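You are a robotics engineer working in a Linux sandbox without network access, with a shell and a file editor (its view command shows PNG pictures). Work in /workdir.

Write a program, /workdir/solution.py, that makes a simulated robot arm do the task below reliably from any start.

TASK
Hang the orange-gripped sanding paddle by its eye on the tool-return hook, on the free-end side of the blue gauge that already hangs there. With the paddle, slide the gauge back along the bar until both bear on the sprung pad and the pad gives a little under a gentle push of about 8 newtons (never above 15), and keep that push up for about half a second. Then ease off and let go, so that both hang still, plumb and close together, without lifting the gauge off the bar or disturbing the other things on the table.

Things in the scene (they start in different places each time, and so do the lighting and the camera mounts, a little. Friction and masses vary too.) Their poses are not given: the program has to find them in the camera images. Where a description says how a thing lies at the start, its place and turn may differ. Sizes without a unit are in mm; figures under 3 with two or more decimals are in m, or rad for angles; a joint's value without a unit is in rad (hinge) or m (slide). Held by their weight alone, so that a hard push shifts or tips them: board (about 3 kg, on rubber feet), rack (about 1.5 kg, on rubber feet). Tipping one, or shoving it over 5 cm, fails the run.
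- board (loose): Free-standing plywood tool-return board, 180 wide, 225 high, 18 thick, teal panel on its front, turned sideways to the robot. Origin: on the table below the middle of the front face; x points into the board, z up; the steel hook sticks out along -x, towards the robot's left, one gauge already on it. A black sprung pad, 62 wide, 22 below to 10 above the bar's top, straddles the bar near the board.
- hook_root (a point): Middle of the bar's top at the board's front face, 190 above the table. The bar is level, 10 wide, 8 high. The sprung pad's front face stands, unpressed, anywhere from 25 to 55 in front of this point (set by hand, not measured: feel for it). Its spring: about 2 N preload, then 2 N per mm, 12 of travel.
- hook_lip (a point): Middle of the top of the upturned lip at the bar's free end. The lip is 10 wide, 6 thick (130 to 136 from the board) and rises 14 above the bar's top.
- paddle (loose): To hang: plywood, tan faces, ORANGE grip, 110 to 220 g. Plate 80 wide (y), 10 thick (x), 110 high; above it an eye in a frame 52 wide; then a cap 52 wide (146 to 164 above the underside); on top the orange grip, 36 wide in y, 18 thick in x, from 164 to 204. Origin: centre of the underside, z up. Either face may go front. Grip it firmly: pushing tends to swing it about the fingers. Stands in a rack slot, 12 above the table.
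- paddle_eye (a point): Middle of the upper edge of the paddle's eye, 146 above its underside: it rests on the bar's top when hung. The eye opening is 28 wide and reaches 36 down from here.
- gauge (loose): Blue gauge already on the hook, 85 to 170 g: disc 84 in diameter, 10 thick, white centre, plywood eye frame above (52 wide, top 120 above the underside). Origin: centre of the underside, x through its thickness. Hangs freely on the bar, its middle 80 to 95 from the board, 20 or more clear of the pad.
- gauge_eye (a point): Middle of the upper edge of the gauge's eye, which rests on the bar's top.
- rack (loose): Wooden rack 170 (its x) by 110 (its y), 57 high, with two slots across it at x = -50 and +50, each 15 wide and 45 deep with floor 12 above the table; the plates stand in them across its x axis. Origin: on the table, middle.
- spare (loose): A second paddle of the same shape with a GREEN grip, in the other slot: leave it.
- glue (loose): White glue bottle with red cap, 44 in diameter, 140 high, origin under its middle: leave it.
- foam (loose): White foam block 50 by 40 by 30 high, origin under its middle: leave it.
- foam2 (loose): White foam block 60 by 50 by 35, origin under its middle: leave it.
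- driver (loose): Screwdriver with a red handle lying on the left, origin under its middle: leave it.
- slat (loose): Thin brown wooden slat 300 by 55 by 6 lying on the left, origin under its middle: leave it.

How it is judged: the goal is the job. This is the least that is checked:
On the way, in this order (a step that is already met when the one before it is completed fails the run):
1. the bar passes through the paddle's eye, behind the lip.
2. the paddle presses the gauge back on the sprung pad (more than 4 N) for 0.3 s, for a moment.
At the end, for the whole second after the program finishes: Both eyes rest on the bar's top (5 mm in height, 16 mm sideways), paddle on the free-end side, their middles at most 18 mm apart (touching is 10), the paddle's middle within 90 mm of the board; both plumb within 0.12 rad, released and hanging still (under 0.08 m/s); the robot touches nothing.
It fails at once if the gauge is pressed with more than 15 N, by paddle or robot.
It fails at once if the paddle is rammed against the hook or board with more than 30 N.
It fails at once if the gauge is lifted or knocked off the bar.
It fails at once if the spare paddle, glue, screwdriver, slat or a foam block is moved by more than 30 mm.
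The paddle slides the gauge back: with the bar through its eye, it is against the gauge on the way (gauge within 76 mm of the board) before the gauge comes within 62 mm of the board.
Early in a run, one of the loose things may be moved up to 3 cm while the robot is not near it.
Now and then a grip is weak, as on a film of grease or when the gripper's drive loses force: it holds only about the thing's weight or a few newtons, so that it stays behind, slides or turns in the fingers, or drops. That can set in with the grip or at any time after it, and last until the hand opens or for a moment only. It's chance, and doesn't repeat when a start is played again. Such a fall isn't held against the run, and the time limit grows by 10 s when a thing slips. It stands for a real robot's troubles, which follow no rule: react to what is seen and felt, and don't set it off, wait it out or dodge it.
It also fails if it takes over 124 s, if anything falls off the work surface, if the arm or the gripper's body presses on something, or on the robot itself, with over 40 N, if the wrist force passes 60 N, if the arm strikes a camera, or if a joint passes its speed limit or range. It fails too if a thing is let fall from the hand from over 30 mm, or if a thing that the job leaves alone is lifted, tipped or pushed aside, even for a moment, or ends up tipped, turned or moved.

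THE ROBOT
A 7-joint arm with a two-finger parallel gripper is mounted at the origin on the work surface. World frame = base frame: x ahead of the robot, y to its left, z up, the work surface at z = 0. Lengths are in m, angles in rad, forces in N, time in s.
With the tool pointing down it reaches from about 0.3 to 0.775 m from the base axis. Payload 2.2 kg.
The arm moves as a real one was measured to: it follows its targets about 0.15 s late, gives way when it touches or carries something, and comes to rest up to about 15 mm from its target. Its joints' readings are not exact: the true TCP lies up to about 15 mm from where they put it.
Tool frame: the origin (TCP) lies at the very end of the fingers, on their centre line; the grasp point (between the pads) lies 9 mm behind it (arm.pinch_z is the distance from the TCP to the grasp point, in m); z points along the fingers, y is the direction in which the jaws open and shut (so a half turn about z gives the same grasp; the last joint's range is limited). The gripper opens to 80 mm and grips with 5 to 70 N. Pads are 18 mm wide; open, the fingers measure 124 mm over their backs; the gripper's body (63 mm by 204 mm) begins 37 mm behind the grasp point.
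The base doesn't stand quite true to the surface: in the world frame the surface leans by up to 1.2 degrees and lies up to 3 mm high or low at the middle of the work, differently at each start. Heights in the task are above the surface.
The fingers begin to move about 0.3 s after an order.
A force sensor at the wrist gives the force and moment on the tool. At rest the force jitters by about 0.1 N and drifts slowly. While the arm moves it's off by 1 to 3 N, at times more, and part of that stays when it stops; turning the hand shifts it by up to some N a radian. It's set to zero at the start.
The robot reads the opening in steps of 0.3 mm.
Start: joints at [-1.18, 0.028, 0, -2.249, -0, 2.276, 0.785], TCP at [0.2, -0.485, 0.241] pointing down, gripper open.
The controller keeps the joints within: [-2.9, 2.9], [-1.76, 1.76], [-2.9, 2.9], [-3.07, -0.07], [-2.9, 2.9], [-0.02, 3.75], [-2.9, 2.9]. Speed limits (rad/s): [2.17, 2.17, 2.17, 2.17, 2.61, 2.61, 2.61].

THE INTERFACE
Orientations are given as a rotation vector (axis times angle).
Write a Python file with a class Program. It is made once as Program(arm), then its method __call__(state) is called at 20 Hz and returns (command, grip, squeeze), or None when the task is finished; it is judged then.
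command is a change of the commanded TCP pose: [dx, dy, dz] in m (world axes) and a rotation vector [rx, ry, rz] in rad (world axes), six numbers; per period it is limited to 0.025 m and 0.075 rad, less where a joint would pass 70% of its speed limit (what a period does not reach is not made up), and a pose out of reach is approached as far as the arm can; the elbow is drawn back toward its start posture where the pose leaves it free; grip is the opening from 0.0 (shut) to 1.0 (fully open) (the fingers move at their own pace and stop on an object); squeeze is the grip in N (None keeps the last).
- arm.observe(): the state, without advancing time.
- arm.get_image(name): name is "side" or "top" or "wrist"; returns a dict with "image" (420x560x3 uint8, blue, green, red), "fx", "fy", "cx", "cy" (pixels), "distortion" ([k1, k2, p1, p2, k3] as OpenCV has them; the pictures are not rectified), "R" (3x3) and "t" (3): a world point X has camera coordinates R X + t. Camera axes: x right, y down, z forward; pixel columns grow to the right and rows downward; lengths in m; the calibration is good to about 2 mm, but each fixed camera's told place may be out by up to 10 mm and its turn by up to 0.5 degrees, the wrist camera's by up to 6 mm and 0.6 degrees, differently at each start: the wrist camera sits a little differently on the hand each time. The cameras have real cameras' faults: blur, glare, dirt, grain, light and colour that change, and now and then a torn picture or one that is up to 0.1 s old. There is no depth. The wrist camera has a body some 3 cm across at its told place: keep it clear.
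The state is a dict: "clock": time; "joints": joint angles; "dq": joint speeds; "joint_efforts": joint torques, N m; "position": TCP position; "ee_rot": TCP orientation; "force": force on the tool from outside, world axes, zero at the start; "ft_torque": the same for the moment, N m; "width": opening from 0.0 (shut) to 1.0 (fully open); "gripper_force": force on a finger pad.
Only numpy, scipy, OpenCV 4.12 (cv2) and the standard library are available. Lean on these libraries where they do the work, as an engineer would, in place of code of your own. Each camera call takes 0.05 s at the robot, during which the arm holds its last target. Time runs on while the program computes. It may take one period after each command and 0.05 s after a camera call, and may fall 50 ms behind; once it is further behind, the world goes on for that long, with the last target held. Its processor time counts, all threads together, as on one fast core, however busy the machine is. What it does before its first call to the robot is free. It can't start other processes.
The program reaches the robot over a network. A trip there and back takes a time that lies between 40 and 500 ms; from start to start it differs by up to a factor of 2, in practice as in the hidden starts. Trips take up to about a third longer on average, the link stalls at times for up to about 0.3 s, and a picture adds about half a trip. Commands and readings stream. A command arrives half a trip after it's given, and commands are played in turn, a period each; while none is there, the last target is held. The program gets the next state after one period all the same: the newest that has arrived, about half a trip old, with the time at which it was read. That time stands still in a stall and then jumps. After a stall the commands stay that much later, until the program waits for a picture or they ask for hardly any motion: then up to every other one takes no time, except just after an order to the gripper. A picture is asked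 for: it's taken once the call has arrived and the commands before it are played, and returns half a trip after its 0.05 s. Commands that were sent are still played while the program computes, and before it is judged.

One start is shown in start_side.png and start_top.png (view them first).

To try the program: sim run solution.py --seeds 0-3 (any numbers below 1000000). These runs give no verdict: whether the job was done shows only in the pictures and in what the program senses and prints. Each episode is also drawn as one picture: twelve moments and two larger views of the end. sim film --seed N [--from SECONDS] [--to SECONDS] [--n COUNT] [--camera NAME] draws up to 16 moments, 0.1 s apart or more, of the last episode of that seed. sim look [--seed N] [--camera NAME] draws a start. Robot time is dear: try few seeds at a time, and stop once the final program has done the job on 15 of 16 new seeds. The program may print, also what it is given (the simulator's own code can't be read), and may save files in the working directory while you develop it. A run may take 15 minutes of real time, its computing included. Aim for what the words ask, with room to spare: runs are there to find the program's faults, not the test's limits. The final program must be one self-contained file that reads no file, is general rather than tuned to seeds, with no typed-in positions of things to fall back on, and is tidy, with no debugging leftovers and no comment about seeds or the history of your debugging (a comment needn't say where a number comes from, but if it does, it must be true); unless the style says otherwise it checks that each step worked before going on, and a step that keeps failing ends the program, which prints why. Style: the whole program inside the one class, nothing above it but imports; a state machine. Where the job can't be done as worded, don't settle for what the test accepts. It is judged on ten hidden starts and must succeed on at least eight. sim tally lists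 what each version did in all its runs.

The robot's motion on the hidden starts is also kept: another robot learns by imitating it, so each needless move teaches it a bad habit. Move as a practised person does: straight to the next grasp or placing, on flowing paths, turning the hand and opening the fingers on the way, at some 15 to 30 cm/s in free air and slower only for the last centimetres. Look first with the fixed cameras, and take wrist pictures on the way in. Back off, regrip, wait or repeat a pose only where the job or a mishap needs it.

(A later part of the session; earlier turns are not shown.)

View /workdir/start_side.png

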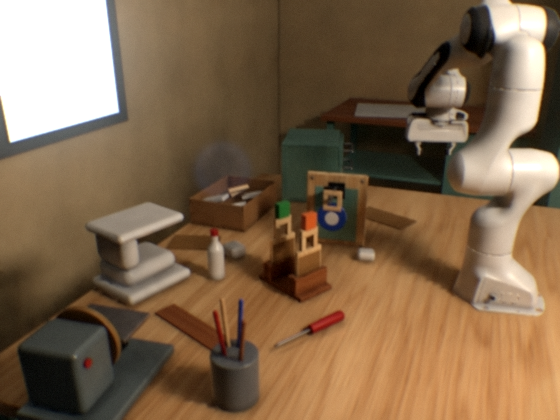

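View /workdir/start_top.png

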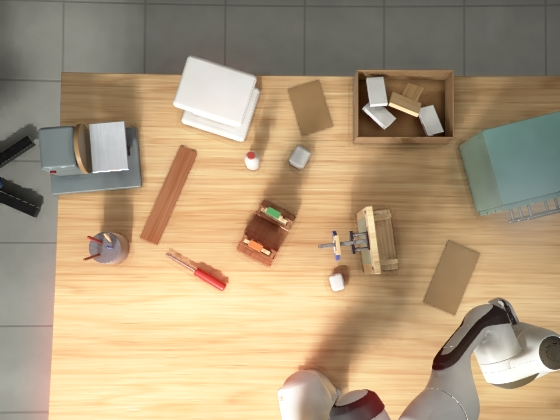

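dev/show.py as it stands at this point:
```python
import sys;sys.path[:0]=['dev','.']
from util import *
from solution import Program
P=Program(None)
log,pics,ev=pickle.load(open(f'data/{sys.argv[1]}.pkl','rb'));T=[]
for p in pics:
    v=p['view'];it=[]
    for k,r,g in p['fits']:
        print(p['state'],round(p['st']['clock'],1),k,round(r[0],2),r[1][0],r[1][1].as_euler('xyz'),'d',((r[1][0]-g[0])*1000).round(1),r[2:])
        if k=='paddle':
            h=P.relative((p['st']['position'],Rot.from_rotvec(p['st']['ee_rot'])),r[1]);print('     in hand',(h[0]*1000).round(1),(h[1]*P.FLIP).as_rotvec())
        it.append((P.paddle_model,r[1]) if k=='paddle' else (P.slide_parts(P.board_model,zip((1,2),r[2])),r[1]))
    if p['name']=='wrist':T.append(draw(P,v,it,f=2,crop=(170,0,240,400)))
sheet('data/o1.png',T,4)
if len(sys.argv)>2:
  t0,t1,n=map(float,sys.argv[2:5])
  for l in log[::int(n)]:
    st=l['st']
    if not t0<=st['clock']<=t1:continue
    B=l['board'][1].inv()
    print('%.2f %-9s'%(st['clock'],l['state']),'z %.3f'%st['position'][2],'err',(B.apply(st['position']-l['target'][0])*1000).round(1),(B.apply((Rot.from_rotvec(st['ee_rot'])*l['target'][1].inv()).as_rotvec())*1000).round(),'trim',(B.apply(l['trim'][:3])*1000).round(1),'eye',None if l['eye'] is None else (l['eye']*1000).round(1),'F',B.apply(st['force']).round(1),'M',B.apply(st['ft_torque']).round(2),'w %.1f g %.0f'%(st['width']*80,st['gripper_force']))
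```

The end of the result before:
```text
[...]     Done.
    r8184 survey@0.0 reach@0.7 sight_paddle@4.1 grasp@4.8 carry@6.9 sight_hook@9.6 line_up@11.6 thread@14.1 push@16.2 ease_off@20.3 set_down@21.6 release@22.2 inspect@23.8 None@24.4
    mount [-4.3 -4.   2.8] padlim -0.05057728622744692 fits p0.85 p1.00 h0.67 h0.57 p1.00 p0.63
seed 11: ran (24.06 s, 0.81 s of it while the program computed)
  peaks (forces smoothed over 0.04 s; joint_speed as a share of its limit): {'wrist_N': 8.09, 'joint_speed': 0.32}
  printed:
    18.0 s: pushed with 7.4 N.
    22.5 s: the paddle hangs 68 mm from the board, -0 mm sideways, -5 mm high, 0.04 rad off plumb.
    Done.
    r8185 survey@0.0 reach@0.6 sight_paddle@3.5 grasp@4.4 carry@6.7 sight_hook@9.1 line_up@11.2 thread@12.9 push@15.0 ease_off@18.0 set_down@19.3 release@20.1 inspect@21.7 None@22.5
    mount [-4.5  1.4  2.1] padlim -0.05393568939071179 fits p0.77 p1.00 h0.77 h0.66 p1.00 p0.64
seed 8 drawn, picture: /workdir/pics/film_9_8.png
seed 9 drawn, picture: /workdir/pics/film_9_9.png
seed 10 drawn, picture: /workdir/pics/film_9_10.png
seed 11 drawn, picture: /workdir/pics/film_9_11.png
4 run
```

```bash
cd /workdir; for r in r8183 r8186 r8185; do python3 dev/show.py $r; cp data/o1.png data/o_$r.png; done; python3 dev/show.py r8184 4 30 3; python3 -c "
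import cv2,numpy as np
cv2.imwrite('data/o2.png',np.vstack([cv2.imread('data/o1.png'),cv2.imread('data/o_r8183.png')]))
cv2.imwrite('data/o3.png',np.vstack([cv2.imread('data/o_r8186.png'),cv2.imread('data/o_r8185.png')]))"
```

View /workdir/data/o2.png

View /workdir/data/o3.png

```text
sight_paddle 4.4 paddle 0.83 [0.547  0.117  0.2214] [-0.0241 -0.0105 -0.3691] d [ 1.  -1.8  5.4] ()
     in hand [-1.3  4.8 55.7] [-0.0275  0.0004  0.0282]
sight_hook 9.1 paddle 1.0 [0.4494 0.0096 0.3729] [ 0.0182  0.0065 -1.0685] d [-0.6 -0.6  3.1] ()
     in hand [  1.4   0.9 -37. ] [ 0.031  -0.0089  0.0051]
sight_hook 9.1 hook 0.67 [ 0.5366 -0.1615  0.1877] [-0.012  -0.0093 -1.1348] d [ -4.  -11.6  -2.3] (array([0.0015, 0.0001]),)
line_up 11.2 hook 0.61 [ 0.5366 -0.152   0.1971] [-0.037  -0.0098 -1.1332] d [-0.1  9.5  9.4] (array([0.0068, 0.0029]),)
line_up 11.2 paddle 1.0 [ 0.4694 -0.0133  0.2608] [-0.0165 -0.0118 -1.1405] d [-0.6  0.5 -1.5] ()
     in hand [  0.7   1.2 -35.6] [ 0.0334 -0.0068  0.0078]
inspect 22.5 paddle 0.62 [ 0.5147 -0.1126  0.2515] [-0.0281 -0.0248 -1.1127] d [-5.1 -1.5 -3.1] ()
     in hand [-1.3  3.6 46.7] [ 0.008   0.0102 -0.0272]
sight_paddle 4.5 paddle 0.83 [0.5753 0.1307 0.2172] [-0.014  -0.0255 -0.5822] d [-9.5 -8.3  1.2] ()
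     in hand [-8.1 17.8 58.9] [-0.0269  0.0049  0.0337]
sight_hook 10.3 paddle 1.0 [ 0.5276 -0.1526  0.373 ] [ 0.009   0.0084 -1.1473] d [-0.5 -0.9  4.3] ()
     in hand [  0.6   0.9 -38.5] [ 0.0242 -0.0255 -0.0017]
sight_hook 10.3 hook 0.68 [ 0.5901 -0.3293  0.1885] [ 0.0184 -0.0164 -1.1336] d [-17.9 -10.3  -1.5] (array([0.0067, 0.0048]),)
line_up 12.5 hook 0.69 [ 0.5948 -0.3267  0.2014] [-0.0065 -0.0282 -1.1332] d [ 4.7  2.6 12.9] (array([ 0.0034, -0.0012]),)
line_up 12.5 paddle 1.0 [ 0.5196 -0.1852  0.2611] [ 0.0139 -0.0145 -1.1329] d [-0.6  0.2 -0.2] ()
     in hand [  0.2   1.4 -38.3] [ 0.0245 -0.0262 -0.0016]
inspect 24.9 paddle 0.65 [ 0.5783 -0.2872  0.2543] [-0.018  -0.0817 -1.1388] d [ 1.4  0.3 -3.9] ()
     in hand [-0.1 -4.3 47.4] [-0.0048  0.0411 -0.001 ]
sight_paddle 4.4 paddle 0.77 [0.5364 0.1012 0.2168] [-0.019  -0.0281 -0.3461] d [10.4 -8.   0.8] ()
     in hand [11.2  6.9 60.9] [-0.0194  0.0237  0.0055]
sight_hook 9.9 paddle 1.0 [ 0.5107 -0.095   0.3695] [ 0.0113  0.0044 -1.4812] d [-0.  -1.4  1.9] ()
     in hand [  2.3   0.2 -36. ] [ 0.0263 -0.0161 -0.0015]
sight_hook 9.9 hook 0.77 [ 0.5294 -0.2813  0.1927] [-0.0057 -0.0278 -1.5117] d [ 5.2 -6.8  2.7] (array([-0.0038, -0.0109]),)
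line_up 12.1 hook 0.66 [ 0.5321 -0.2784  0.1957] [-0.0082 -0.0243 -1.5092] d [2.6 2.9 2.9] (array([-0.0039, -0.011 ]),)
line_up 12.1 paddle 1.0 [ 0.5188 -0.118   0.2645] [-0.0089 -0.0277 -1.5185] d [-0.9  0.9  0.5] ()
     in hand [  1.4   1.  -36.5] [ 0.0286 -0.0162  0.0021]
inspect 22.5 paddle 0.64 [ 0.5281 -0.2071  0.2473] [-0.0157 -0.0603 -1.5153] d [-0.1  1.7 -4.6] ()
     in hand [-3.5 -1.1 47.4] [-0.0048  0.021   0.0111]
sight_paddle 4.8 paddle 0.85 [0.5626 0.2731 0.222 ] [ 0.0058 -0.0085 -0.0766] d [  4.9 -10.9   6. ] ()
     in hand [ 2.9 13.4 56.1] [0.0099 0.0038 0.0164]
sight_hook 10.3 paddle 1.0 [ 0.5676 -0.0025  0.371 ] [ 0.017   0.0019 -1.4363] d [-0.9 -1.   3.9] ()
     in hand [  2.4   1.  -39.1] [ 0.0308 -0.0148  0.0079]
sight_hook 10.3 hook 0.67 [ 0.5935 -0.1967  0.1877] [ 0.0135 -0.0046 -1.4611] d [  0.1 -15.2  -2.3] (array([-0.0023, -0.0076]),)
line_up 12.3 hook 0.57 [ 0.5948 -0.1921  0.1938] [ 0.0097 -0.0076 -1.4482] d [1.3 4.6 6.1] (array([-0.0015, -0.0057]),)
line_up 12.3 paddle 1.0 [ 0.573  -0.0388  0.2625] [ 0.0041 -0.0073 -1.4636] d [-0.8  0.3 -0.6] ()
     in hand [  2.    1.8 -38.5] [ 0.0295 -0.0141  0.0071]
inspect 24.4 paddle 0.63 [ 0.5891 -0.1363  0.2504] [ 0.0028 -0.0461 -1.4621] d [ 1.8  0.6 -1. ] ()
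     in hand [-1.5 -3.1 43.3] [-0.0054  0.029   0.0205]
4.05 reach     z 0.289 err [ 38.3 -31.5   7.8] [32.  2. -4.] trim [ 0. -0. -0.] eye None F [-1.   0.7 -0.5] M [-0.    0.1   0.02] w 63.9 g 0
4.19 sight_paddle z 0.282 err [ 13.9 -13.7   1.4] [34. 10.  8.] trim [ 0. -0. -0.] eye None F [-1.   0.6 -0.2] M [0.01 0.08 0.02] w 63.9 g 0
4.34 grasp     z 0.279 err [ 0.6 -3.6 -1.5] [15. 11. 11.] trim [ 0.1 -0.1  0.1] eye None F [-0.4  0.1 -0.2] M [0.01 0.07 0.  ] w 63.9 g 0
5.08 grasp     z 0.278 err [-5.6  2.3  7.6] [ 3. -7. 10.] trim [ 0.5 -0.6  0.6] eye None F [ 0.2 -0.2 -0.2] M [0.   0.05 0.  ] w 63.9 g 0
5.23 grasp     z 0.278 err [-10.    1.1  28.8] [-2. -9. 14.] trim [ 0.9 -1.1  0.9] eye None F [ 0.2 -0.2 -0.1] M [0.01 0.03 0.  ] w 63.9 g 0
5.38 grasp     z 0.278 err [-11.9   0.3  52. ] [ -6. -12.  15.] trim [ 1.4 -1.5  0.9] eye None F [-0.   0.1  0.2] M [-0.    0.05 -0.  ] w 63.9 g 0
5.53 grasp     z 0.271 err [-7.1 -1.3 60.8] [-11. -19.   8.] trim [ 1.4 -1.8  1.1] eye None F [-0.1  0.2  0.6] M [0.01 0.05 0.  ] w 63.9 g 0
5.68 grasp     z 0.251 err [-0.4 -2.7 51.8] [ -7. -19.  -1.] trim [ 1.1 -1.7  0.9] eye None F [0.7 0.3 0.6] M [0.01 0.   0.01] w 63.9 g 0
5.83 grasp     z 0.225 err [ 3.1 -3.7 33.9] [ -4. -14.  -5.] trim [ 1.  -1.5  0.8] eye None F [ 1.2  0.2 -0.5] M [-0.    0.01 -0.01] w 63.9 g 0
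5.97 grasp     z 0.207 err [ 2.9 -3.5 15.9] [ -4. -10.  -6.] trim [ 0.6 -1.1  0.6] eye None F [-0.3 -0.3 -1. ] M [-0.01  0.03  0.  ] w 63.9 g 0
6.13 grasp     z 0.197 err [ 1.8 -2.8  6.1] [ -0. -10.  -4.] trim [ 0.6 -1.1  0.6] eye None F [ 0.4 -0.2 -0.3] M [-0.01  0.03  0.03] w 63.9 g 0
6.28 grasp     z 0.190 err [ 1.5 -2.9 -0.9] [  2. -12.  -3.] trim [ 0.6 -1.1  0.6] eye None F [ 0.7 -0.2 -0.7] M [-0.04  0.05  0.01] w 63.9 g 0
6.43 grasp     z 0.188 err [ 1.6 -2.2 -3. ] [  5. -15.  -2.] trim [ 0.6 -1.1  0.6] eye None F [ 0.3 -0.2  0.4] M [-0.02  0.01 -0.01] w 63.9 g 0
6.58 grasp     z 0.188 err [ 1.8 -1.7 -3.4] [  8. -19.  -2.] trim [ 0.6 -1.1  0.6] eye None F [ 0.1 -0.1  0. ] M [-0.03  0.03 -0.  ] w 63.9 g 0
6.73 grasp     z 0.187 err [ 1.8 -1.5 -3.9] [  8. -20.  -5.] trim [ 0.6 -1.1  0.6] eye None F [ 0.3 -0.2  0.1] M [-0.04  0.04 -0.01] w 54.7 g 0
6.88 grasp     z 0.187 err [ 1.5 -1.4 -4.3] [  9. -20.  -8.] trim [ 0.6 -1.1  0.6] eye None F [-0.3  0.2  0.6] M [0.03 0.16 0.  ] w 41.0 g 0
7.03 carry     z 0.187 err [  1.   -1.2 -10.4] [ 11. -20. -10.] trim [ 0.4 -0.9  1.3] eye [-454.    33.3  -26.1] F [-0.1 -0.1  1.8] M [-0.06  0.03  0.01] w 35.3 g 70
7.18 carry     z 0.187 err [  0.9  -1.1 -20.9] [ 11. -20. -13.] trim [ 0.3 -0.7  1.9] eye [-454.1   33.3  -26.1] F [-0.2 -0.1  1.6] M [-0.07  0.07  0.02] w 35.3 g 70
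7.33 carry     z 0.187 err [  0.7  -1.  -31.1] [ 11. -19. -17.] trim [ 0.2 -0.6  2.6] eye [-454.2   33.4  -25.8] F [ 0.1 -0.2 -1.8] M [-0.05  0.04 -0.  ] w 35.3 g 70
7.48 carry     z 0.192 err [  0.4   1.5 -36.5] [  9.  -1. -12.] trim [ 0.1 -0.6  2.8] eye [-454.7   35.8  -20.7] F [-0.1 -0.8 -2.8] M [-0.31  0.06  0.05] w 35.3 g 70
7.63 carry     z 0.205 err [  1.2   3.  -39.2] [-1.  8. -4.] trim [-0.2 -1.   2.9] eye [-453.7   37.1   -8.1] F [ 1.1 -0.4 -2. ] M [-0.24 -0.26  0.04] w 35.3 g 70
7.78 carry     z 0.218 err [ -0.9   3.8 -52.9] [-4. 12.  1.] trim [-0.5 -1.5  2.9] eye [-452.9   37.4    5.4] F [ 1.1 -0.2 -1.5] M [-0.08 -0.37  0.  ] w 35.3 g 70
7.93 carry     z 0.229 err [-15.1   5.6 -75.2] [-6. 15.  5.] trim [-0.5 -1.3  2.5] eye [-452.4   37.3   16.4] F [ 1.7 -0.4 -1.9] M [-0.07 -0.38  0.02] w 35.3 g 70
8.08 carry     z 0.242 err [-48.2  10.  -80.1] [ -3.  20. 107.] trim [-0.4 -1.1  2.1] eye [-454.    37.8   29.8] F [-0.3 -0.  -2.7] M [-0.01  0.01 -0.  ] w 35.3 g 70
8.23 carry     z 0.268 err [-75.   14.3 -60.5] [  3.  21. 271.] trim [-0.3 -0.9  1.8] eye [-452.6   38.6   55.1] F [-1.3 -0.9 -2.5] M [-0.01  0.07  0.01] w 35.3 g 70
8.38 carry     z 0.303 err [-84.2  16.3 -27.5] [  9.  16. 430.] trim [-0.3 -0.8  1.6] eye [-439.    37.9   90.5] F [-2.3  0.2 -0.8] M [0.04 0.21 0.03] w 35.3 g 70
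8.53 carry     z 0.329 err [-72.8  15.1  -3.3] [ 11.  10. 531.] trim [-0.2 -0.7  1.3] eye [-406.7   34.1  115.9] F [-0.3 -0.5 -0.2] M [-0.05  0.03  0.03] w 35.3 g 70
8.68 carry     z 0.333 err [-59.2  13.    0.1] [ 10.   9. 554.] trim [-0.2 -0.6  1.1] eye [-372.7   29.5  120.1] F [ 1.3 -1.  -2. ] M [-0.02 -0.14 -0.01] w 35.3 g 70
8.84 carry     z 0.330 err [-57.1  10.1  -2.8] [  2.   9. 550.] trim [-0.2 -0.5  1. ] eye [-349.6   23.9  117.7] F [-0.4 -1.1 -2.6] M [-0.    0.01  0.  ] w 35.3 g 70
8.98 carry     z 0.331 err [-62.1  10.3  -2.4] [  3.   9. 560.] trim [-0.2 -0.4  0.8] eye [-331.7   21.2  118.4] F [-0.6 -0.4 -1.7] M [0.   0.05 0.  ] w 35.3 g 70
9.13 carry     z 0.332 err [-70.   11.3  -1.5] [  5.   9. 558.] trim [-0.1 -0.4  0.7] eye [-310.9   18.6  119.5] F [-0.5  0.6 -2. ] M [0.02 0.04 0.01] w 35.3 g 70
9.28 carry     z 0.332 err [-79.3  12.3  -1.3] [  5.   8. 490.] trim [-0.1 -0.3  0.6] eye [-289.8   15.7  119.7] F [-0.3 -0.3 -2.4] M [0.03 0.03 0.01] w 35.3 g 70
9.43 carry     z 0.332 err [-76.2  11.9  -1.4] [  5.   6. 344.] trim [-0.1 -0.3  0.5] eye [-268.5   13.   119.6] F [ 0.7 -0.9 -1.6] M [0.05 0.06 0.01] w 35.3 g 70
9.57 carry     z 0.332 err [-54.6   9.4  -1.5] [  4.   3. 179.] trim [-0.1 -0.2  0.5] eye [-240.8    9.6  119.5] F [-0.8 -0.2 -2.3] M [0.04 0.12 0.01] w 35.3 g 70
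9.72 sight_hook z 0.332 err [-21.7   5.   -1.6] [ 4.  1. 58.] trim [-0.1 -0.2  0.4] eye [-207.8    5.2  119.4] F [ 0.9  0.2 -1.4] M [ 0.05 -0.06 -0.03] w 35.3 g 70
10.56 sight_hook z 0.332 err [2.9 0.4 0.7] [ 2.  2. 11.] trim [-0.5 -0.2  0.6] eye [-195.5   -1.9  126.3] F [-0.1 -0.1 -1.7] M [0.04 0.02 0.  ] w 35.3 g 70
10.71 sight_hook z 0.332 err [-3.2 -0.2 13.7] [ 3.  2. 12.] trim [-1.1 -0.3  0.8] eye [-195.5   -1.9  126.3] F [-0.1 -0.1 -1.8] M [0.04 0.03 0.  ] w 35.3 g 70
10.86 sight_hook z 0.332 err [-12.5  -0.9  35.3] [ 3.  3. 15.] trim [-1.6 -0.4  0.8] eye [-195.5   -1.9  126.3] F [-0.1 -0.  -1.8] M [ 0.06  0.02 -0.  ] w 35.3 g 70
11.00 sight_hook z 0.330 err [-21.   -2.5  56.3] [ 0.  5. 19.] trim [-1.9 -0.3  0.7] eye [-195.5   -2.9  124.9] F [-0.9  0.3 -1.6] M [0.08 0.04 0.  ] w 35.3 g 70
11.16 sight_hook z 0.320 err [-24.4  -5.4  68. ] [-8.  7. 15.] trim [-1.8 -0.2  0.6] eye [-191.6   -5.7  114.4] F [-0.4 -0.3 -0.2] M [ 0.03  0.08 -0.01] w 35.3 g 70
11.31 sight_hook z 0.297 err [-19.   -5.5  58.7] [-12.   5.   7.] trim [-1.6 -0.2  0.5] eye [-182.1   -5.8   91.6] F [ 0.9 -0.  -1.7] M [ 0.07 -0.01  0.01] w 35.3 g 70
11.46 sight_hook z 0.273 err [-12.7  -4.4  44.1] [-15.   2.   1.] trim [-1.3 -0.2  0.4] eye [-173.2   -4.7   67.2] F [-0.2  0.1 -2.1] M [0.09 0.01 0.02] w 35.3 g 70
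11.61 line_up   z 0.251 err [-6.  -3.6 24.2] [-16.  -1.  -3.] trim [-1.2 -0.1  0.4] eye [-165.9   -3.9   45.2] F [ 0.4  0.5 -1.6] M [0.07 0.01 0.01] w 35.3 g 70
11.76 line_up   z 0.235 err [-0.8 -3.2  8.2] [-15.  -2.  -4.] trim [-1.2  0.2  0.3] eye [-160.8   -3.5   29.2] F [ 0.1 -0.4 -2.4] M [ 0.08 -0.01 -0.01] w 35.3 g 70
12.61 line_up   z 0.224 err [ 1.  -1.9 -5.3] [-7. -1. -7.] trim [-1.4  0.5  0.6] eye [-154.2   -2.5   11.9] F [ 0.   0.  -1.7] M [0.07 0.04 0.  ] w 35.3 g 70
12.76 line_up   z 0.224 err [-0.2 -2.4 -9.1] [ -5.   0. -15.] trim [-1.7  0.8  1. ] eye [-154.2   -2.5   11.9] F [ 0.1 -0.1 -1.6] M [ 0.06  0.03 -0.01] w 35.3 g 70
12.91 line_up   z 0.224 err [-0.2 -2.4 -9.1] [ -5.   0. -15.] trim [-1.9  1.   1.5] eye [-154.2   -2.5   11.9] F [ 0.1  0.  -1.7] M [ 0.06  0.03 -0.  ] w 35.3 g 70
13.06 line_up   z 0.226 err [-0.6 -0.8 -7.6] [ -2.   0. -12.] trim [-2.1  1.1  1.8] eye [-154.6   -0.8   13.4] F [-0.3 -0.3 -2.4] M [ 0.01  0.05 -0.02] w 35.3 g 70
13.20 line_up   z 0.231 err [-1.   3.1 -2.2] [ 4. -1. -5.] trim [-2.2  0.7  1.8] eye [-155.     3.2   18.8] F [-0.3 -0.1 -1.2] M [ 0.09  0.04 -0.  ] w 35.3 g 70
13.36 line_up   z 0.233 err [-1.   3.6 -0.5] [ 4. -0. -2.] trim [-2.   0.2  1.8] eye [-155.     3.7   20.5] F [-0.  -0.1 -2. ] M [0.06 0.02 0.  ] w 35.3 g 70
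13.51 line_up   z 0.233 err [-1.1  3.5 -0.6] [ 4.  0. -2.] trim [-1.9 -0.4  1.9] eye [-155.1    3.6   20.4] F [-0.  -0.1 -1.8] M [ 0.06  0.03 -0.01] w 35.3 g 70
13.66 line_up   z 0.232 err [-1.2  3.5 -0.6] [ 4.  1. -1.] trim [-1.7 -0.9  1.9] eye [-155.2    3.5   20.4] F [-0.1 -0.  -1.8] M [ 0.05  0.03 -0.  ] w 35.3 g 70
13.81 line_up   z 0.232 err [-0.9  3.2 -0.7] [ 3.  1. -1.] trim [-1.6 -1.4  2. ] eye [-155.     3.3   20.3] F [ 0.1 -0.2 -1.8] M [0.06 0.05 0.  ] w 35.3 g 70
13.96 line_up   z 0.232 err [-0.7  3.  -0.8] [ 2.  1. -1.] trim [-1.5 -1.8  2.2] eye [-154.7    3.    20.2] F [-0.1 -0.1 -1.8] M [0.06 0.04 0.  ] w 35.3 g 70
14.11 thread    z 0.232 err [-3.   2.7 -0.9] [ 1.  1. -1.] trim [-1.4 -2.3  2.3] eye [-154.5    2.7   20.1] F [-0.  -0.  -1.7] M [0.04 0.04 0.  ] w 35.3 g 70
14.26 thread    z 0.232 err [-8.8  2.5 -0.8] [ 0.  1. -0.] trim [-1.3 -2.6  2.4] eye [-154.3    2.5   20.2] F [-0.1 -0.  -1.8] M [0.05 0.04 0.01] w 35.3 g 70
14.41 thread    z 0.233 err [-14.6   2.3  -0.5] [-1.  1. -0.] trim [-1.3 -3.   2.5] eye [-154.1    2.2   20.5] F [-0.3 -0.3 -1.7] M [0.07 0.02 0.  ] w 35.3 g 70
14.56 thread    z 0.232 err [-18.5   1.5  -0.7] [-2.  1. -1.] trim [-1.3 -3.3  2.6] eye [-152.     1.4   20.3] F [-0.8 -0.1 -2. ] M [ 0.07  0.1  -0.  ] w 35.3 g 70
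14.70 thread    z 0.232 err [-17.7  -0.1  -0.8] [-4.  2. -3.] trim [-1.3 -3.3  2.7] eye [-145.2   -0.2   20.2] F [-0.3 -0.2 -2.1] M [ 0.07  0.02 -0.02] w 35.3 g 70
14.85 thread    z 0.233 err [-16.3  -1.5   0.3] [-4.  2. -4.] trim [-1.2 -3.2  2.8] eye [-137.8   -1.6   20.6] F [-0.1 -0.  -2.1] M [ 0.06 -0.    0.01] w 35.3 g 70
15.02 thread    z 0.234 err [-15.4  -2.3   3.8] [-3.  2. -4.] trim [-1.2 -2.8  2.8] eye [-131.6   -2.3   21.4] F [-0.1 -0.1 -2. ] M [0.06 0.03 0.02] w 35.3 g 70
15.16 thread    z 0.234 err [-14.6  -2.9   8.2] [-2.  2. -3.] trim [-1.1 -2.4  2.6] eye [-126.2   -3.    22.1] F [-0.1  0.2 -1.8] M [ 0.06  0.05 -0.01] w 35.3 g 70
15.31 thread    z 0.234 err [-13.3  -3.8  11.7] [-3.  2. -3.] trim [-1.2 -1.9  2.4] eye [-120.2   -3.9   21.7] F [-0.2 -0.2 -1.9] M [ 0.06  0.03 -0.  ] w 35.3 g 70
15.46 thread    z 0.231 err [-13.1  -5.6  12.3] [-7.  3. -2.] trim [-1.4 -1.2  2.2] eye [-115.1   -5.8   19. ] F [-0.2 -0.5 -1.3] M [ 0.05  0.01 -0.  ] w 35.3 g 70
15.62 thread    z 0.227 err [-14.  -6.  10.] [-9.  3. -1.] trim [-1.5 -0.4  2. ] eye [-110.4   -6.2   14.7] F [ 0.3 -0.2 -1.4] M [ 0.06  0.02 -0.01] w 35.3 g 70
15.76 thread    z 0.223 err [-15.8  -5.4   6.4] [-8.  2. -1.] trim [-1.7  0.3  1.9] eye [-106.1   -5.6   10.6] F [ 0.2 -0.1 -1.4] M [ 0.07  0.03 -0.  ] w 35.3 g 70
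15.91 thread    z 0.219 err [-16.9  -4.7   2.8] [-7.  2. -0.] trim [-1.8  1.1  1.9] eye [-101.3   -4.8    6.8] F [ 0.3 -0.1 -1.8] M [0.08 0.03 0.01] w 35.3 g 70
16.06 thread    z 0.217 err [-17.4  -3.8   0.6] [-6.  1.  0.] trim [-1.9  1.7  1.9] eye [-95.9  -3.9   4.6] F [-0.2  0.  -1.5] M [0.06 0.09 0.01] w 35.3 g 70
16.21 push      z 0.217 err [-14.   -2.9   0.2] [-4.  0.  0.] trim [-1.9  2.2  1.9] eye [-90.4  -3.    4.2] F [-0.1  0.3 -1.9] M [ 0.05  0.12 -0.01] w 35.3 g 70
16.35 push      z 0.217 err [-10.6  -1.4   0.6] [-2. -1.  0.] trim [-1.8  2.5  1.8] eye [-84.6  -1.5   4.6] F [-0.  -0.3 -1.7] M [ 0.04  0.09 -0.01] w 35.3 g 70
16.52 push      z 0.217 err [-6.4  0.2  0.6] [ 1. -2.  0.] trim [-1.8  2.5  1.7] eye [-77.9   0.2   4.6] F [ 0.1 -0.2 -1.4] M [ 0.05  0.04 -0.01] w 35.3 g 70
16.66 push      z 0.217 err [-5.9  1.1  0.4] [ 2. -3.  0.] trim [-1.8  2.4  1.7] eye [-75.    1.2   4.4] F [-0.1 -0.2 -1.6] M [0.03 0.07 0.01] w 35.3 g 70
16.81 push      z 0.217 err [-6.4  1.8  0.3] [ 3. -3.  1.] trim [-1.8  2.2  1.6] eye [-73.4   1.8   4.3] F [-0.6 -0.  -1.7] M [0.04 0.13 0.  ] w 35.3 g 70
16.96 push      z 0.217 err [-6.3  1.9  0.3] [ 3. -3.  1.] trim [-1.8  1.9  1.6] eye [-70.9   2.    4.3] F [ 0.1 -0.1 -1.8] M [0.03 0.1  0.01] w 35.3 g 70
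17.11 push      z 0.217 err [-6.   1.9  0.2] [ 4. -3.  0.] trim [-1.8  1.6  1.6] eye [-68.2   2.    4.2] F [-0.4 -0.2 -1.8] M [0.05 0.1  0.  ] w 35.3 g 70
17.26 push      z 0.217 err [-6.1  1.9  0.1] [ 5. -3.  0.] trim [-1.8  1.3  1.5] eye [-65.9   2.    4.1] F [-0.3 -0.2 -1.7] M [ 0.06  0.09 -0.01] w 35.3 g 70
17.41 push      z 0.217 err [-6.2  1.8  0.1] [ 5. -2.  0.] trim [-1.9  1.   1.5] eye [-63.7   1.9   4.1] F [-0.2  0.1 -1.3] M [ 0.06  0.09 -0.  ] w 35.3 g 70
17.55 push      z 0.217 err [-6.2  1.5  0.1] [ 5. -2.  0.] trim [-1.9  0.8  1.5] eye [-61.4   1.6   4.1] F [-0.4  0.1 -2. ] M [0.07 0.1  0.02] w 35.3 g 70
17.70 push      z 0.217 err [-6.2  1.2  0.1] [ 4. -2.  0.] trim [-1.9  0.6  1.5] eye [-59.    1.2   4.1] F [-0.2 -0.4 -1.7] M [0.06 0.09 0.01] w 35.3 g 70
17.86 push      z 0.217 err [-6.2  0.9  0. ] [ 3. -1.  0.] trim [-1.9  0.5  1.5] eye [-56.6   0.9   4. ] F [-0.4  0.1 -1.9] M [0.05 0.09 0.01] w 35.3 g 70
18.01 push      z 0.217 err [-6.4  0.7  0. ] [ 2. -0. -0.] trim [-1.9  0.4  1.5] eye [-54.7   0.7   4. ] F [-1.7  0.2 -1.7] M [ 0.1   0.49 -0.04] w 35.3 g 70
18.16 push      z 0.217 err [-6.7  0.7  0.1] [1. 1. 0.] trim [-1.9  0.3  1.5] eye [-54.5   0.7   4. ] F [-2.5  0.1 -2. ] M [ 0.14  0.64 -0.07] w 35.3 g 70
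18.31 push      z 0.217 err [-6.4  0.7  0.1] [-0.  2.  0.] trim [-1.9  0.3  1.5] eye [-53.6   0.6   4.1] F [-3.9  0.1 -1.5] M [ 0.13  0.94 -0.08] w 35.3 g 70
18.46 push      z 0.217 err [-6.5  0.7  0.1] [-1.  4.  0.] trim [-1.9  0.3  1.5] eye [-53.1   0.6   4.1] F [-4.6  0.  -1.4] M [ 0.12  1.12 -0.09] w 35.3 g 70
18.61 push      z 0.217 err [-7.6  0.7  0.1] [-2.  5.  0.] trim [-1.9  0.3  1.5] eye [-53.    0.6   4.1] F [-4.9  0.2 -1.3] M [ 0.12  1.16 -0.1 ] w 35.3 g 70
18.76 push      z 0.217 err [-8.3  0.7  0.1] [-2.  6.  0.] trim [-1.9  0.3  1.5] eye [-52.8   0.6   4.1] F [-5.2  0.1 -1.4] M [ 0.13  1.21 -0.11] w 35.3 g 70
18.91 push      z 0.217 err [-8.4  0.7  0.2] [-2.  6. -0.] trim [-1.9  0.3  1.5] eye [-52.6   0.6   4.1] F [-5.6  0.  -1.2] M [ 0.14  1.28 -0.12] w 35.3 g 70
19.06 push      z 0.217 err [-8.2  0.7  0.2] [-2.  7. -0.] trim [-1.9  0.3  1.5] eye [-52.2   0.6   4.2] F [-6.3  0.  -1.2] M [ 0.13  1.42 -0.13] w 35.3 g 70
19.21 push      z 0.217 err [-8.2  0.7  0.2] [-3.  8. -0.] trim [-1.9  0.3  1.5] eye [-51.9   0.6   4.2] F [-6.4 -0.1 -1.1] M [ 0.11  1.51 -0.13] w 35.3 g 70
19.36 push      z 0.217 err [-8.7  0.7  0.2] [-3.  9. -0.] trim [-1.9  0.3  1.5] eye [-51.8   0.6   4.2] F [-6.6 -0.  -1.2] M [ 0.11  1.52 -0.13] w 35.3 g 70
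19.51 push      z 0.217 err [-9.1  0.7  0.2] [-3.  9. -0.] trim [-1.9  0.3  1.5] eye [-51.8   0.6   4.2] F [-6.5 -0.  -1. ] M [ 0.11  1.54 -0.13] w 35.3 g 70
19.67 push      z 0.217 err [-9.3  0.7  0.2] [-3. 10. -1.] trim [-1.9  0.3  1.5] eye [-51.7   0.6   4.2] F [-6.8 -0.1 -1.1] M [ 0.11  1.57 -0.15] w 35.3 g 70
19.81 push      z 0.217 err [-9.1  0.7  0.2] [-3. 10. -1.] trim [-1.9  0.3  1.5] eye [-51.5   0.6   4.2] F [-7.  -0.1 -0.9] M [ 0.11  1.63 -0.16] w 35.3 g 70
19.96 push      z 0.217 err [-9.2  0.7  0.2] [-3. 11. -1.] trim [-1.9  0.3  1.5] eye [-51.3   0.6   4.2] F [-7.1 -0.2 -1. ] M [ 0.1   1.66 -0.15] w 35.3 g 70
20.11 push      z 0.217 err [-9.4  0.7  0.2] [-3. 11. -1.] trim [-1.9  0.3  1.5] eye [-51.3   0.6   4.2] F [-7.3 -0.2 -1. ] M [ 0.08  1.69 -0.15] w 35.3 g 70
20.26 ease_off  z 0.217 err [-8.1  0.7  0.2] [-3. 11. -1.] trim [-1.9  0.3  1.5] eye [-51.3   0.6   4.2] F [-7.4 -0.1 -0.9] M [ 0.08  1.69 -0.14] w 35.3 g 70
20.41 ease_off  z 0.217 err [-3.5  0.7  0.2] [-3. 12. -1.] trim [-1.9  0.3  1.5] eye [-51.2   0.6   4.2] F [-7.4 -0.1 -1. ] M [ 0.09  1.71 -0.15] w 35.3 g 70
20.56 ease_off  z 0.217 err [-0.9  0.7  0.2] [-3. 12. -1.] trim [-1.9  0.3  1.5] eye [-51.1   0.6   4.2] F [-7.5 -0.2 -0.8] M [ 0.08  1.75 -0.15] w 35.3 g 70
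20.71 ease_off  z 0.217 err [-0.8  0.7  0.2] [-4. 13.  0.] trim [-1.9  0.3  1.5] eye [-51.7   0.7   4.2] F [-6.2 -0.5 -0.9] M [-0.04  1.49 -0.16] w 35.3 g 70
20.85 ease_off  z 0.217 err [-2.2  0.8  0. ] [-5. 14.  2.] trim [-1.9  0.3  1.5] eye [-53.1   0.7   4. ] F [-4.2 -1.3 -0.9] M [-0.21  1.   -0.12] w 35.3 g 70
21.01 ease_off  z 0.217 err [-2.3  1.   0. ] [-6. 14.  3.] trim [-1.9  0.3  1.5] eye [-53.8   0.9   4. ] F [-3.3 -1.3 -1.2] M [-0.22  0.79 -0.09] w 35.3 g 70
21.16 ease_off  z 0.217 err [-0.8  1.   0. ] [-5. 14.  4.] trim [-1.9  0.3  1.5] eye [-53.9   0.9   4. ] F [-3.  -1.4 -1.3] M [-0.22  0.74 -0.1 ] w 35.3 g 70
21.31 ease_off  z 0.217 err [0.4 1.  0. ] [-5. 14.  4.] trim [-1.9  0.3  1.5] eye [-53.9   0.9   4. ] F [-3.1 -1.4 -1.4] M [-0.22  0.75 -0.08] w 35.3 g 70
21.46 ease_off  z 0.217 err [0.5 1.1 0. ] [-5. 14.  4.] trim [-1.9  0.3  1.5] eye [-54.2   1.    4. ] F [-2.8 -1.  -1.6] M [-0.16  0.65 -0.07] w 35.3 g 70
21.61 set_down  z 0.217 err [-0.2  1.4  0.8] [-5. 15.  5.] trim [-1.9  0.2  1.5] eye [-54.9   1.3   4. ] F [-1.8 -0.9 -1.9] M [-0.08  0.42 -0.05] w 35.3 g 70
21.76 set_down  z 0.217 err [-0.3  1.4  2. ] [-5. 15.  5.] trim [-1.8 -0.1  1.5] eye [-55.    1.3   4. ] F [-1.1 -0.5 -1.9] M [-0.01  0.26 -0.04] w 35.3 g 70
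21.91 set_down  z 0.217 err [-0.4  1.4  3.2] [-5. 15.  5.] trim [-1.8 -0.3  1.5] eye [-55.1   1.3   4. ] F [-0.8 -0.4 -1.9] M [ 0.01  0.22 -0.02] w 35.3 g 70
22.06 set_down  z 0.217 err [-0.5  1.2  4.1] [-6. 15.  5.] trim [-1.7 -0.5  1.5] eye [-55.2   1.1   3.7] F [-0.4  0.1 -1.4] M [ 0.1   0.14 -0.01] w 35.3 g 70
22.20 release   z 0.215 err [-0.5  0.6  3.1] [-4. 15.  5.] trim [-1.7 -0.6  1.5] eye None F [-2.1 -1.9  4.2] M [-0.37  0.55 -0.06] w 35.3 g 70
22.36 release   z 0.215 err [-0.5  1.   3.1] [-1. 13.  6.] trim [-1.7 -0.6  1.5] eye None F [-1.8 -1.8  4.1] M [-0.39  0.41 -0.04] w 35.3 g 70
22.50 release   z 0.215 err [-0.6  1.   3. ] [ 2. 12.  6.] trim [-1.7 -0.6  1.5] eye None F [-1.6 -1.4  4.8] M [-0.35  0.4  -0.04] w 35.3 g 70
22.66 release   z 0.215 err [-0.6  0.9  3. ] [ 6. 11.  6.] trim [-1.7 -0.6  1.5] eye None F [-1.5 -1.3  5. ] M [-0.31  0.39 -0.04] w 35.3 g 70
22.81 release   z 0.215 err [-0.6  0.9  3. ] [ 7. 11.  6.] trim [-1.7 -0.6  1.5] eye None F [0.2 0.1 1.1] M [ 0.02 -0.04  0.02] w 36.6 g 0
22.96 release   z 0.214 err [-0.3  1.2 -0.4] [11.  9.  5.] trim [-1.6 -0.7  1.3] eye None F [ 0.1 -0.   2.8] M [0.05 0.03 0.01] w 49.3 g 1
23.11 release   z 0.212 err [ -0.7   0.  -16.6] [6. 8. 6.] trim [-1.6 -0.7  1.1] eye None F [ 0.3 -0.1  0. ] M [0.02 0.02 0.  ] w 62.3 g 0
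23.26 release   z 0.212 err [ -1.   -0.2 -39.7] [-6.  3.  9.] trim [-1.5 -0.7  1.1] eye None F [0.2 0.1 0. ] M [ 0.06 -0.01 -0.01] w 63.9 g 0
23.41 release   z 0.212 err [ -1.1   0.3 -61.5] [-16.  -3.  11.] trim [-1.4 -0.6  1.1] eye None F [-0.  -0.6 -0.9] M [-0.01  0.04  0.01] w 63.9 g 0
23.56 release   z 0.223 err [ -0.    3.6 -65.7] [-11.  -7.  12.] trim [-1.4 -0.9  1.2] eye None F [-0.2  0.1 -1.2] M [0.03 0.01 0.01] w 63.9 g 0
23.71 release   z 0.247 err [  1.1   5.1 -44. ] [ -4. -10.  11.] trim [-1.6 -1.5  0.8] eye None F [-1.   0.1  0. ] M [ 0.05  0.02 -0.02] w 63.9 g 0
23.86 inspect   z 0.273 err [  1.9   3.4 -18. ] [  3. -12.   8.] trim [-1.9 -2.1  1. ] eye None F [-0.4  0.2  0.6] M [0.02 0.02 0.  ] w 63.9 g 0
24.01 None      z 0.291 err [ 1.6  1.1 -0.6] [  5. -12.   7.] trim [-2.1 -2.4  0.9] eye None F [ 0.1 -0.   1. ] M [-0.    0.03  0.02] w 63.9 g 0
```

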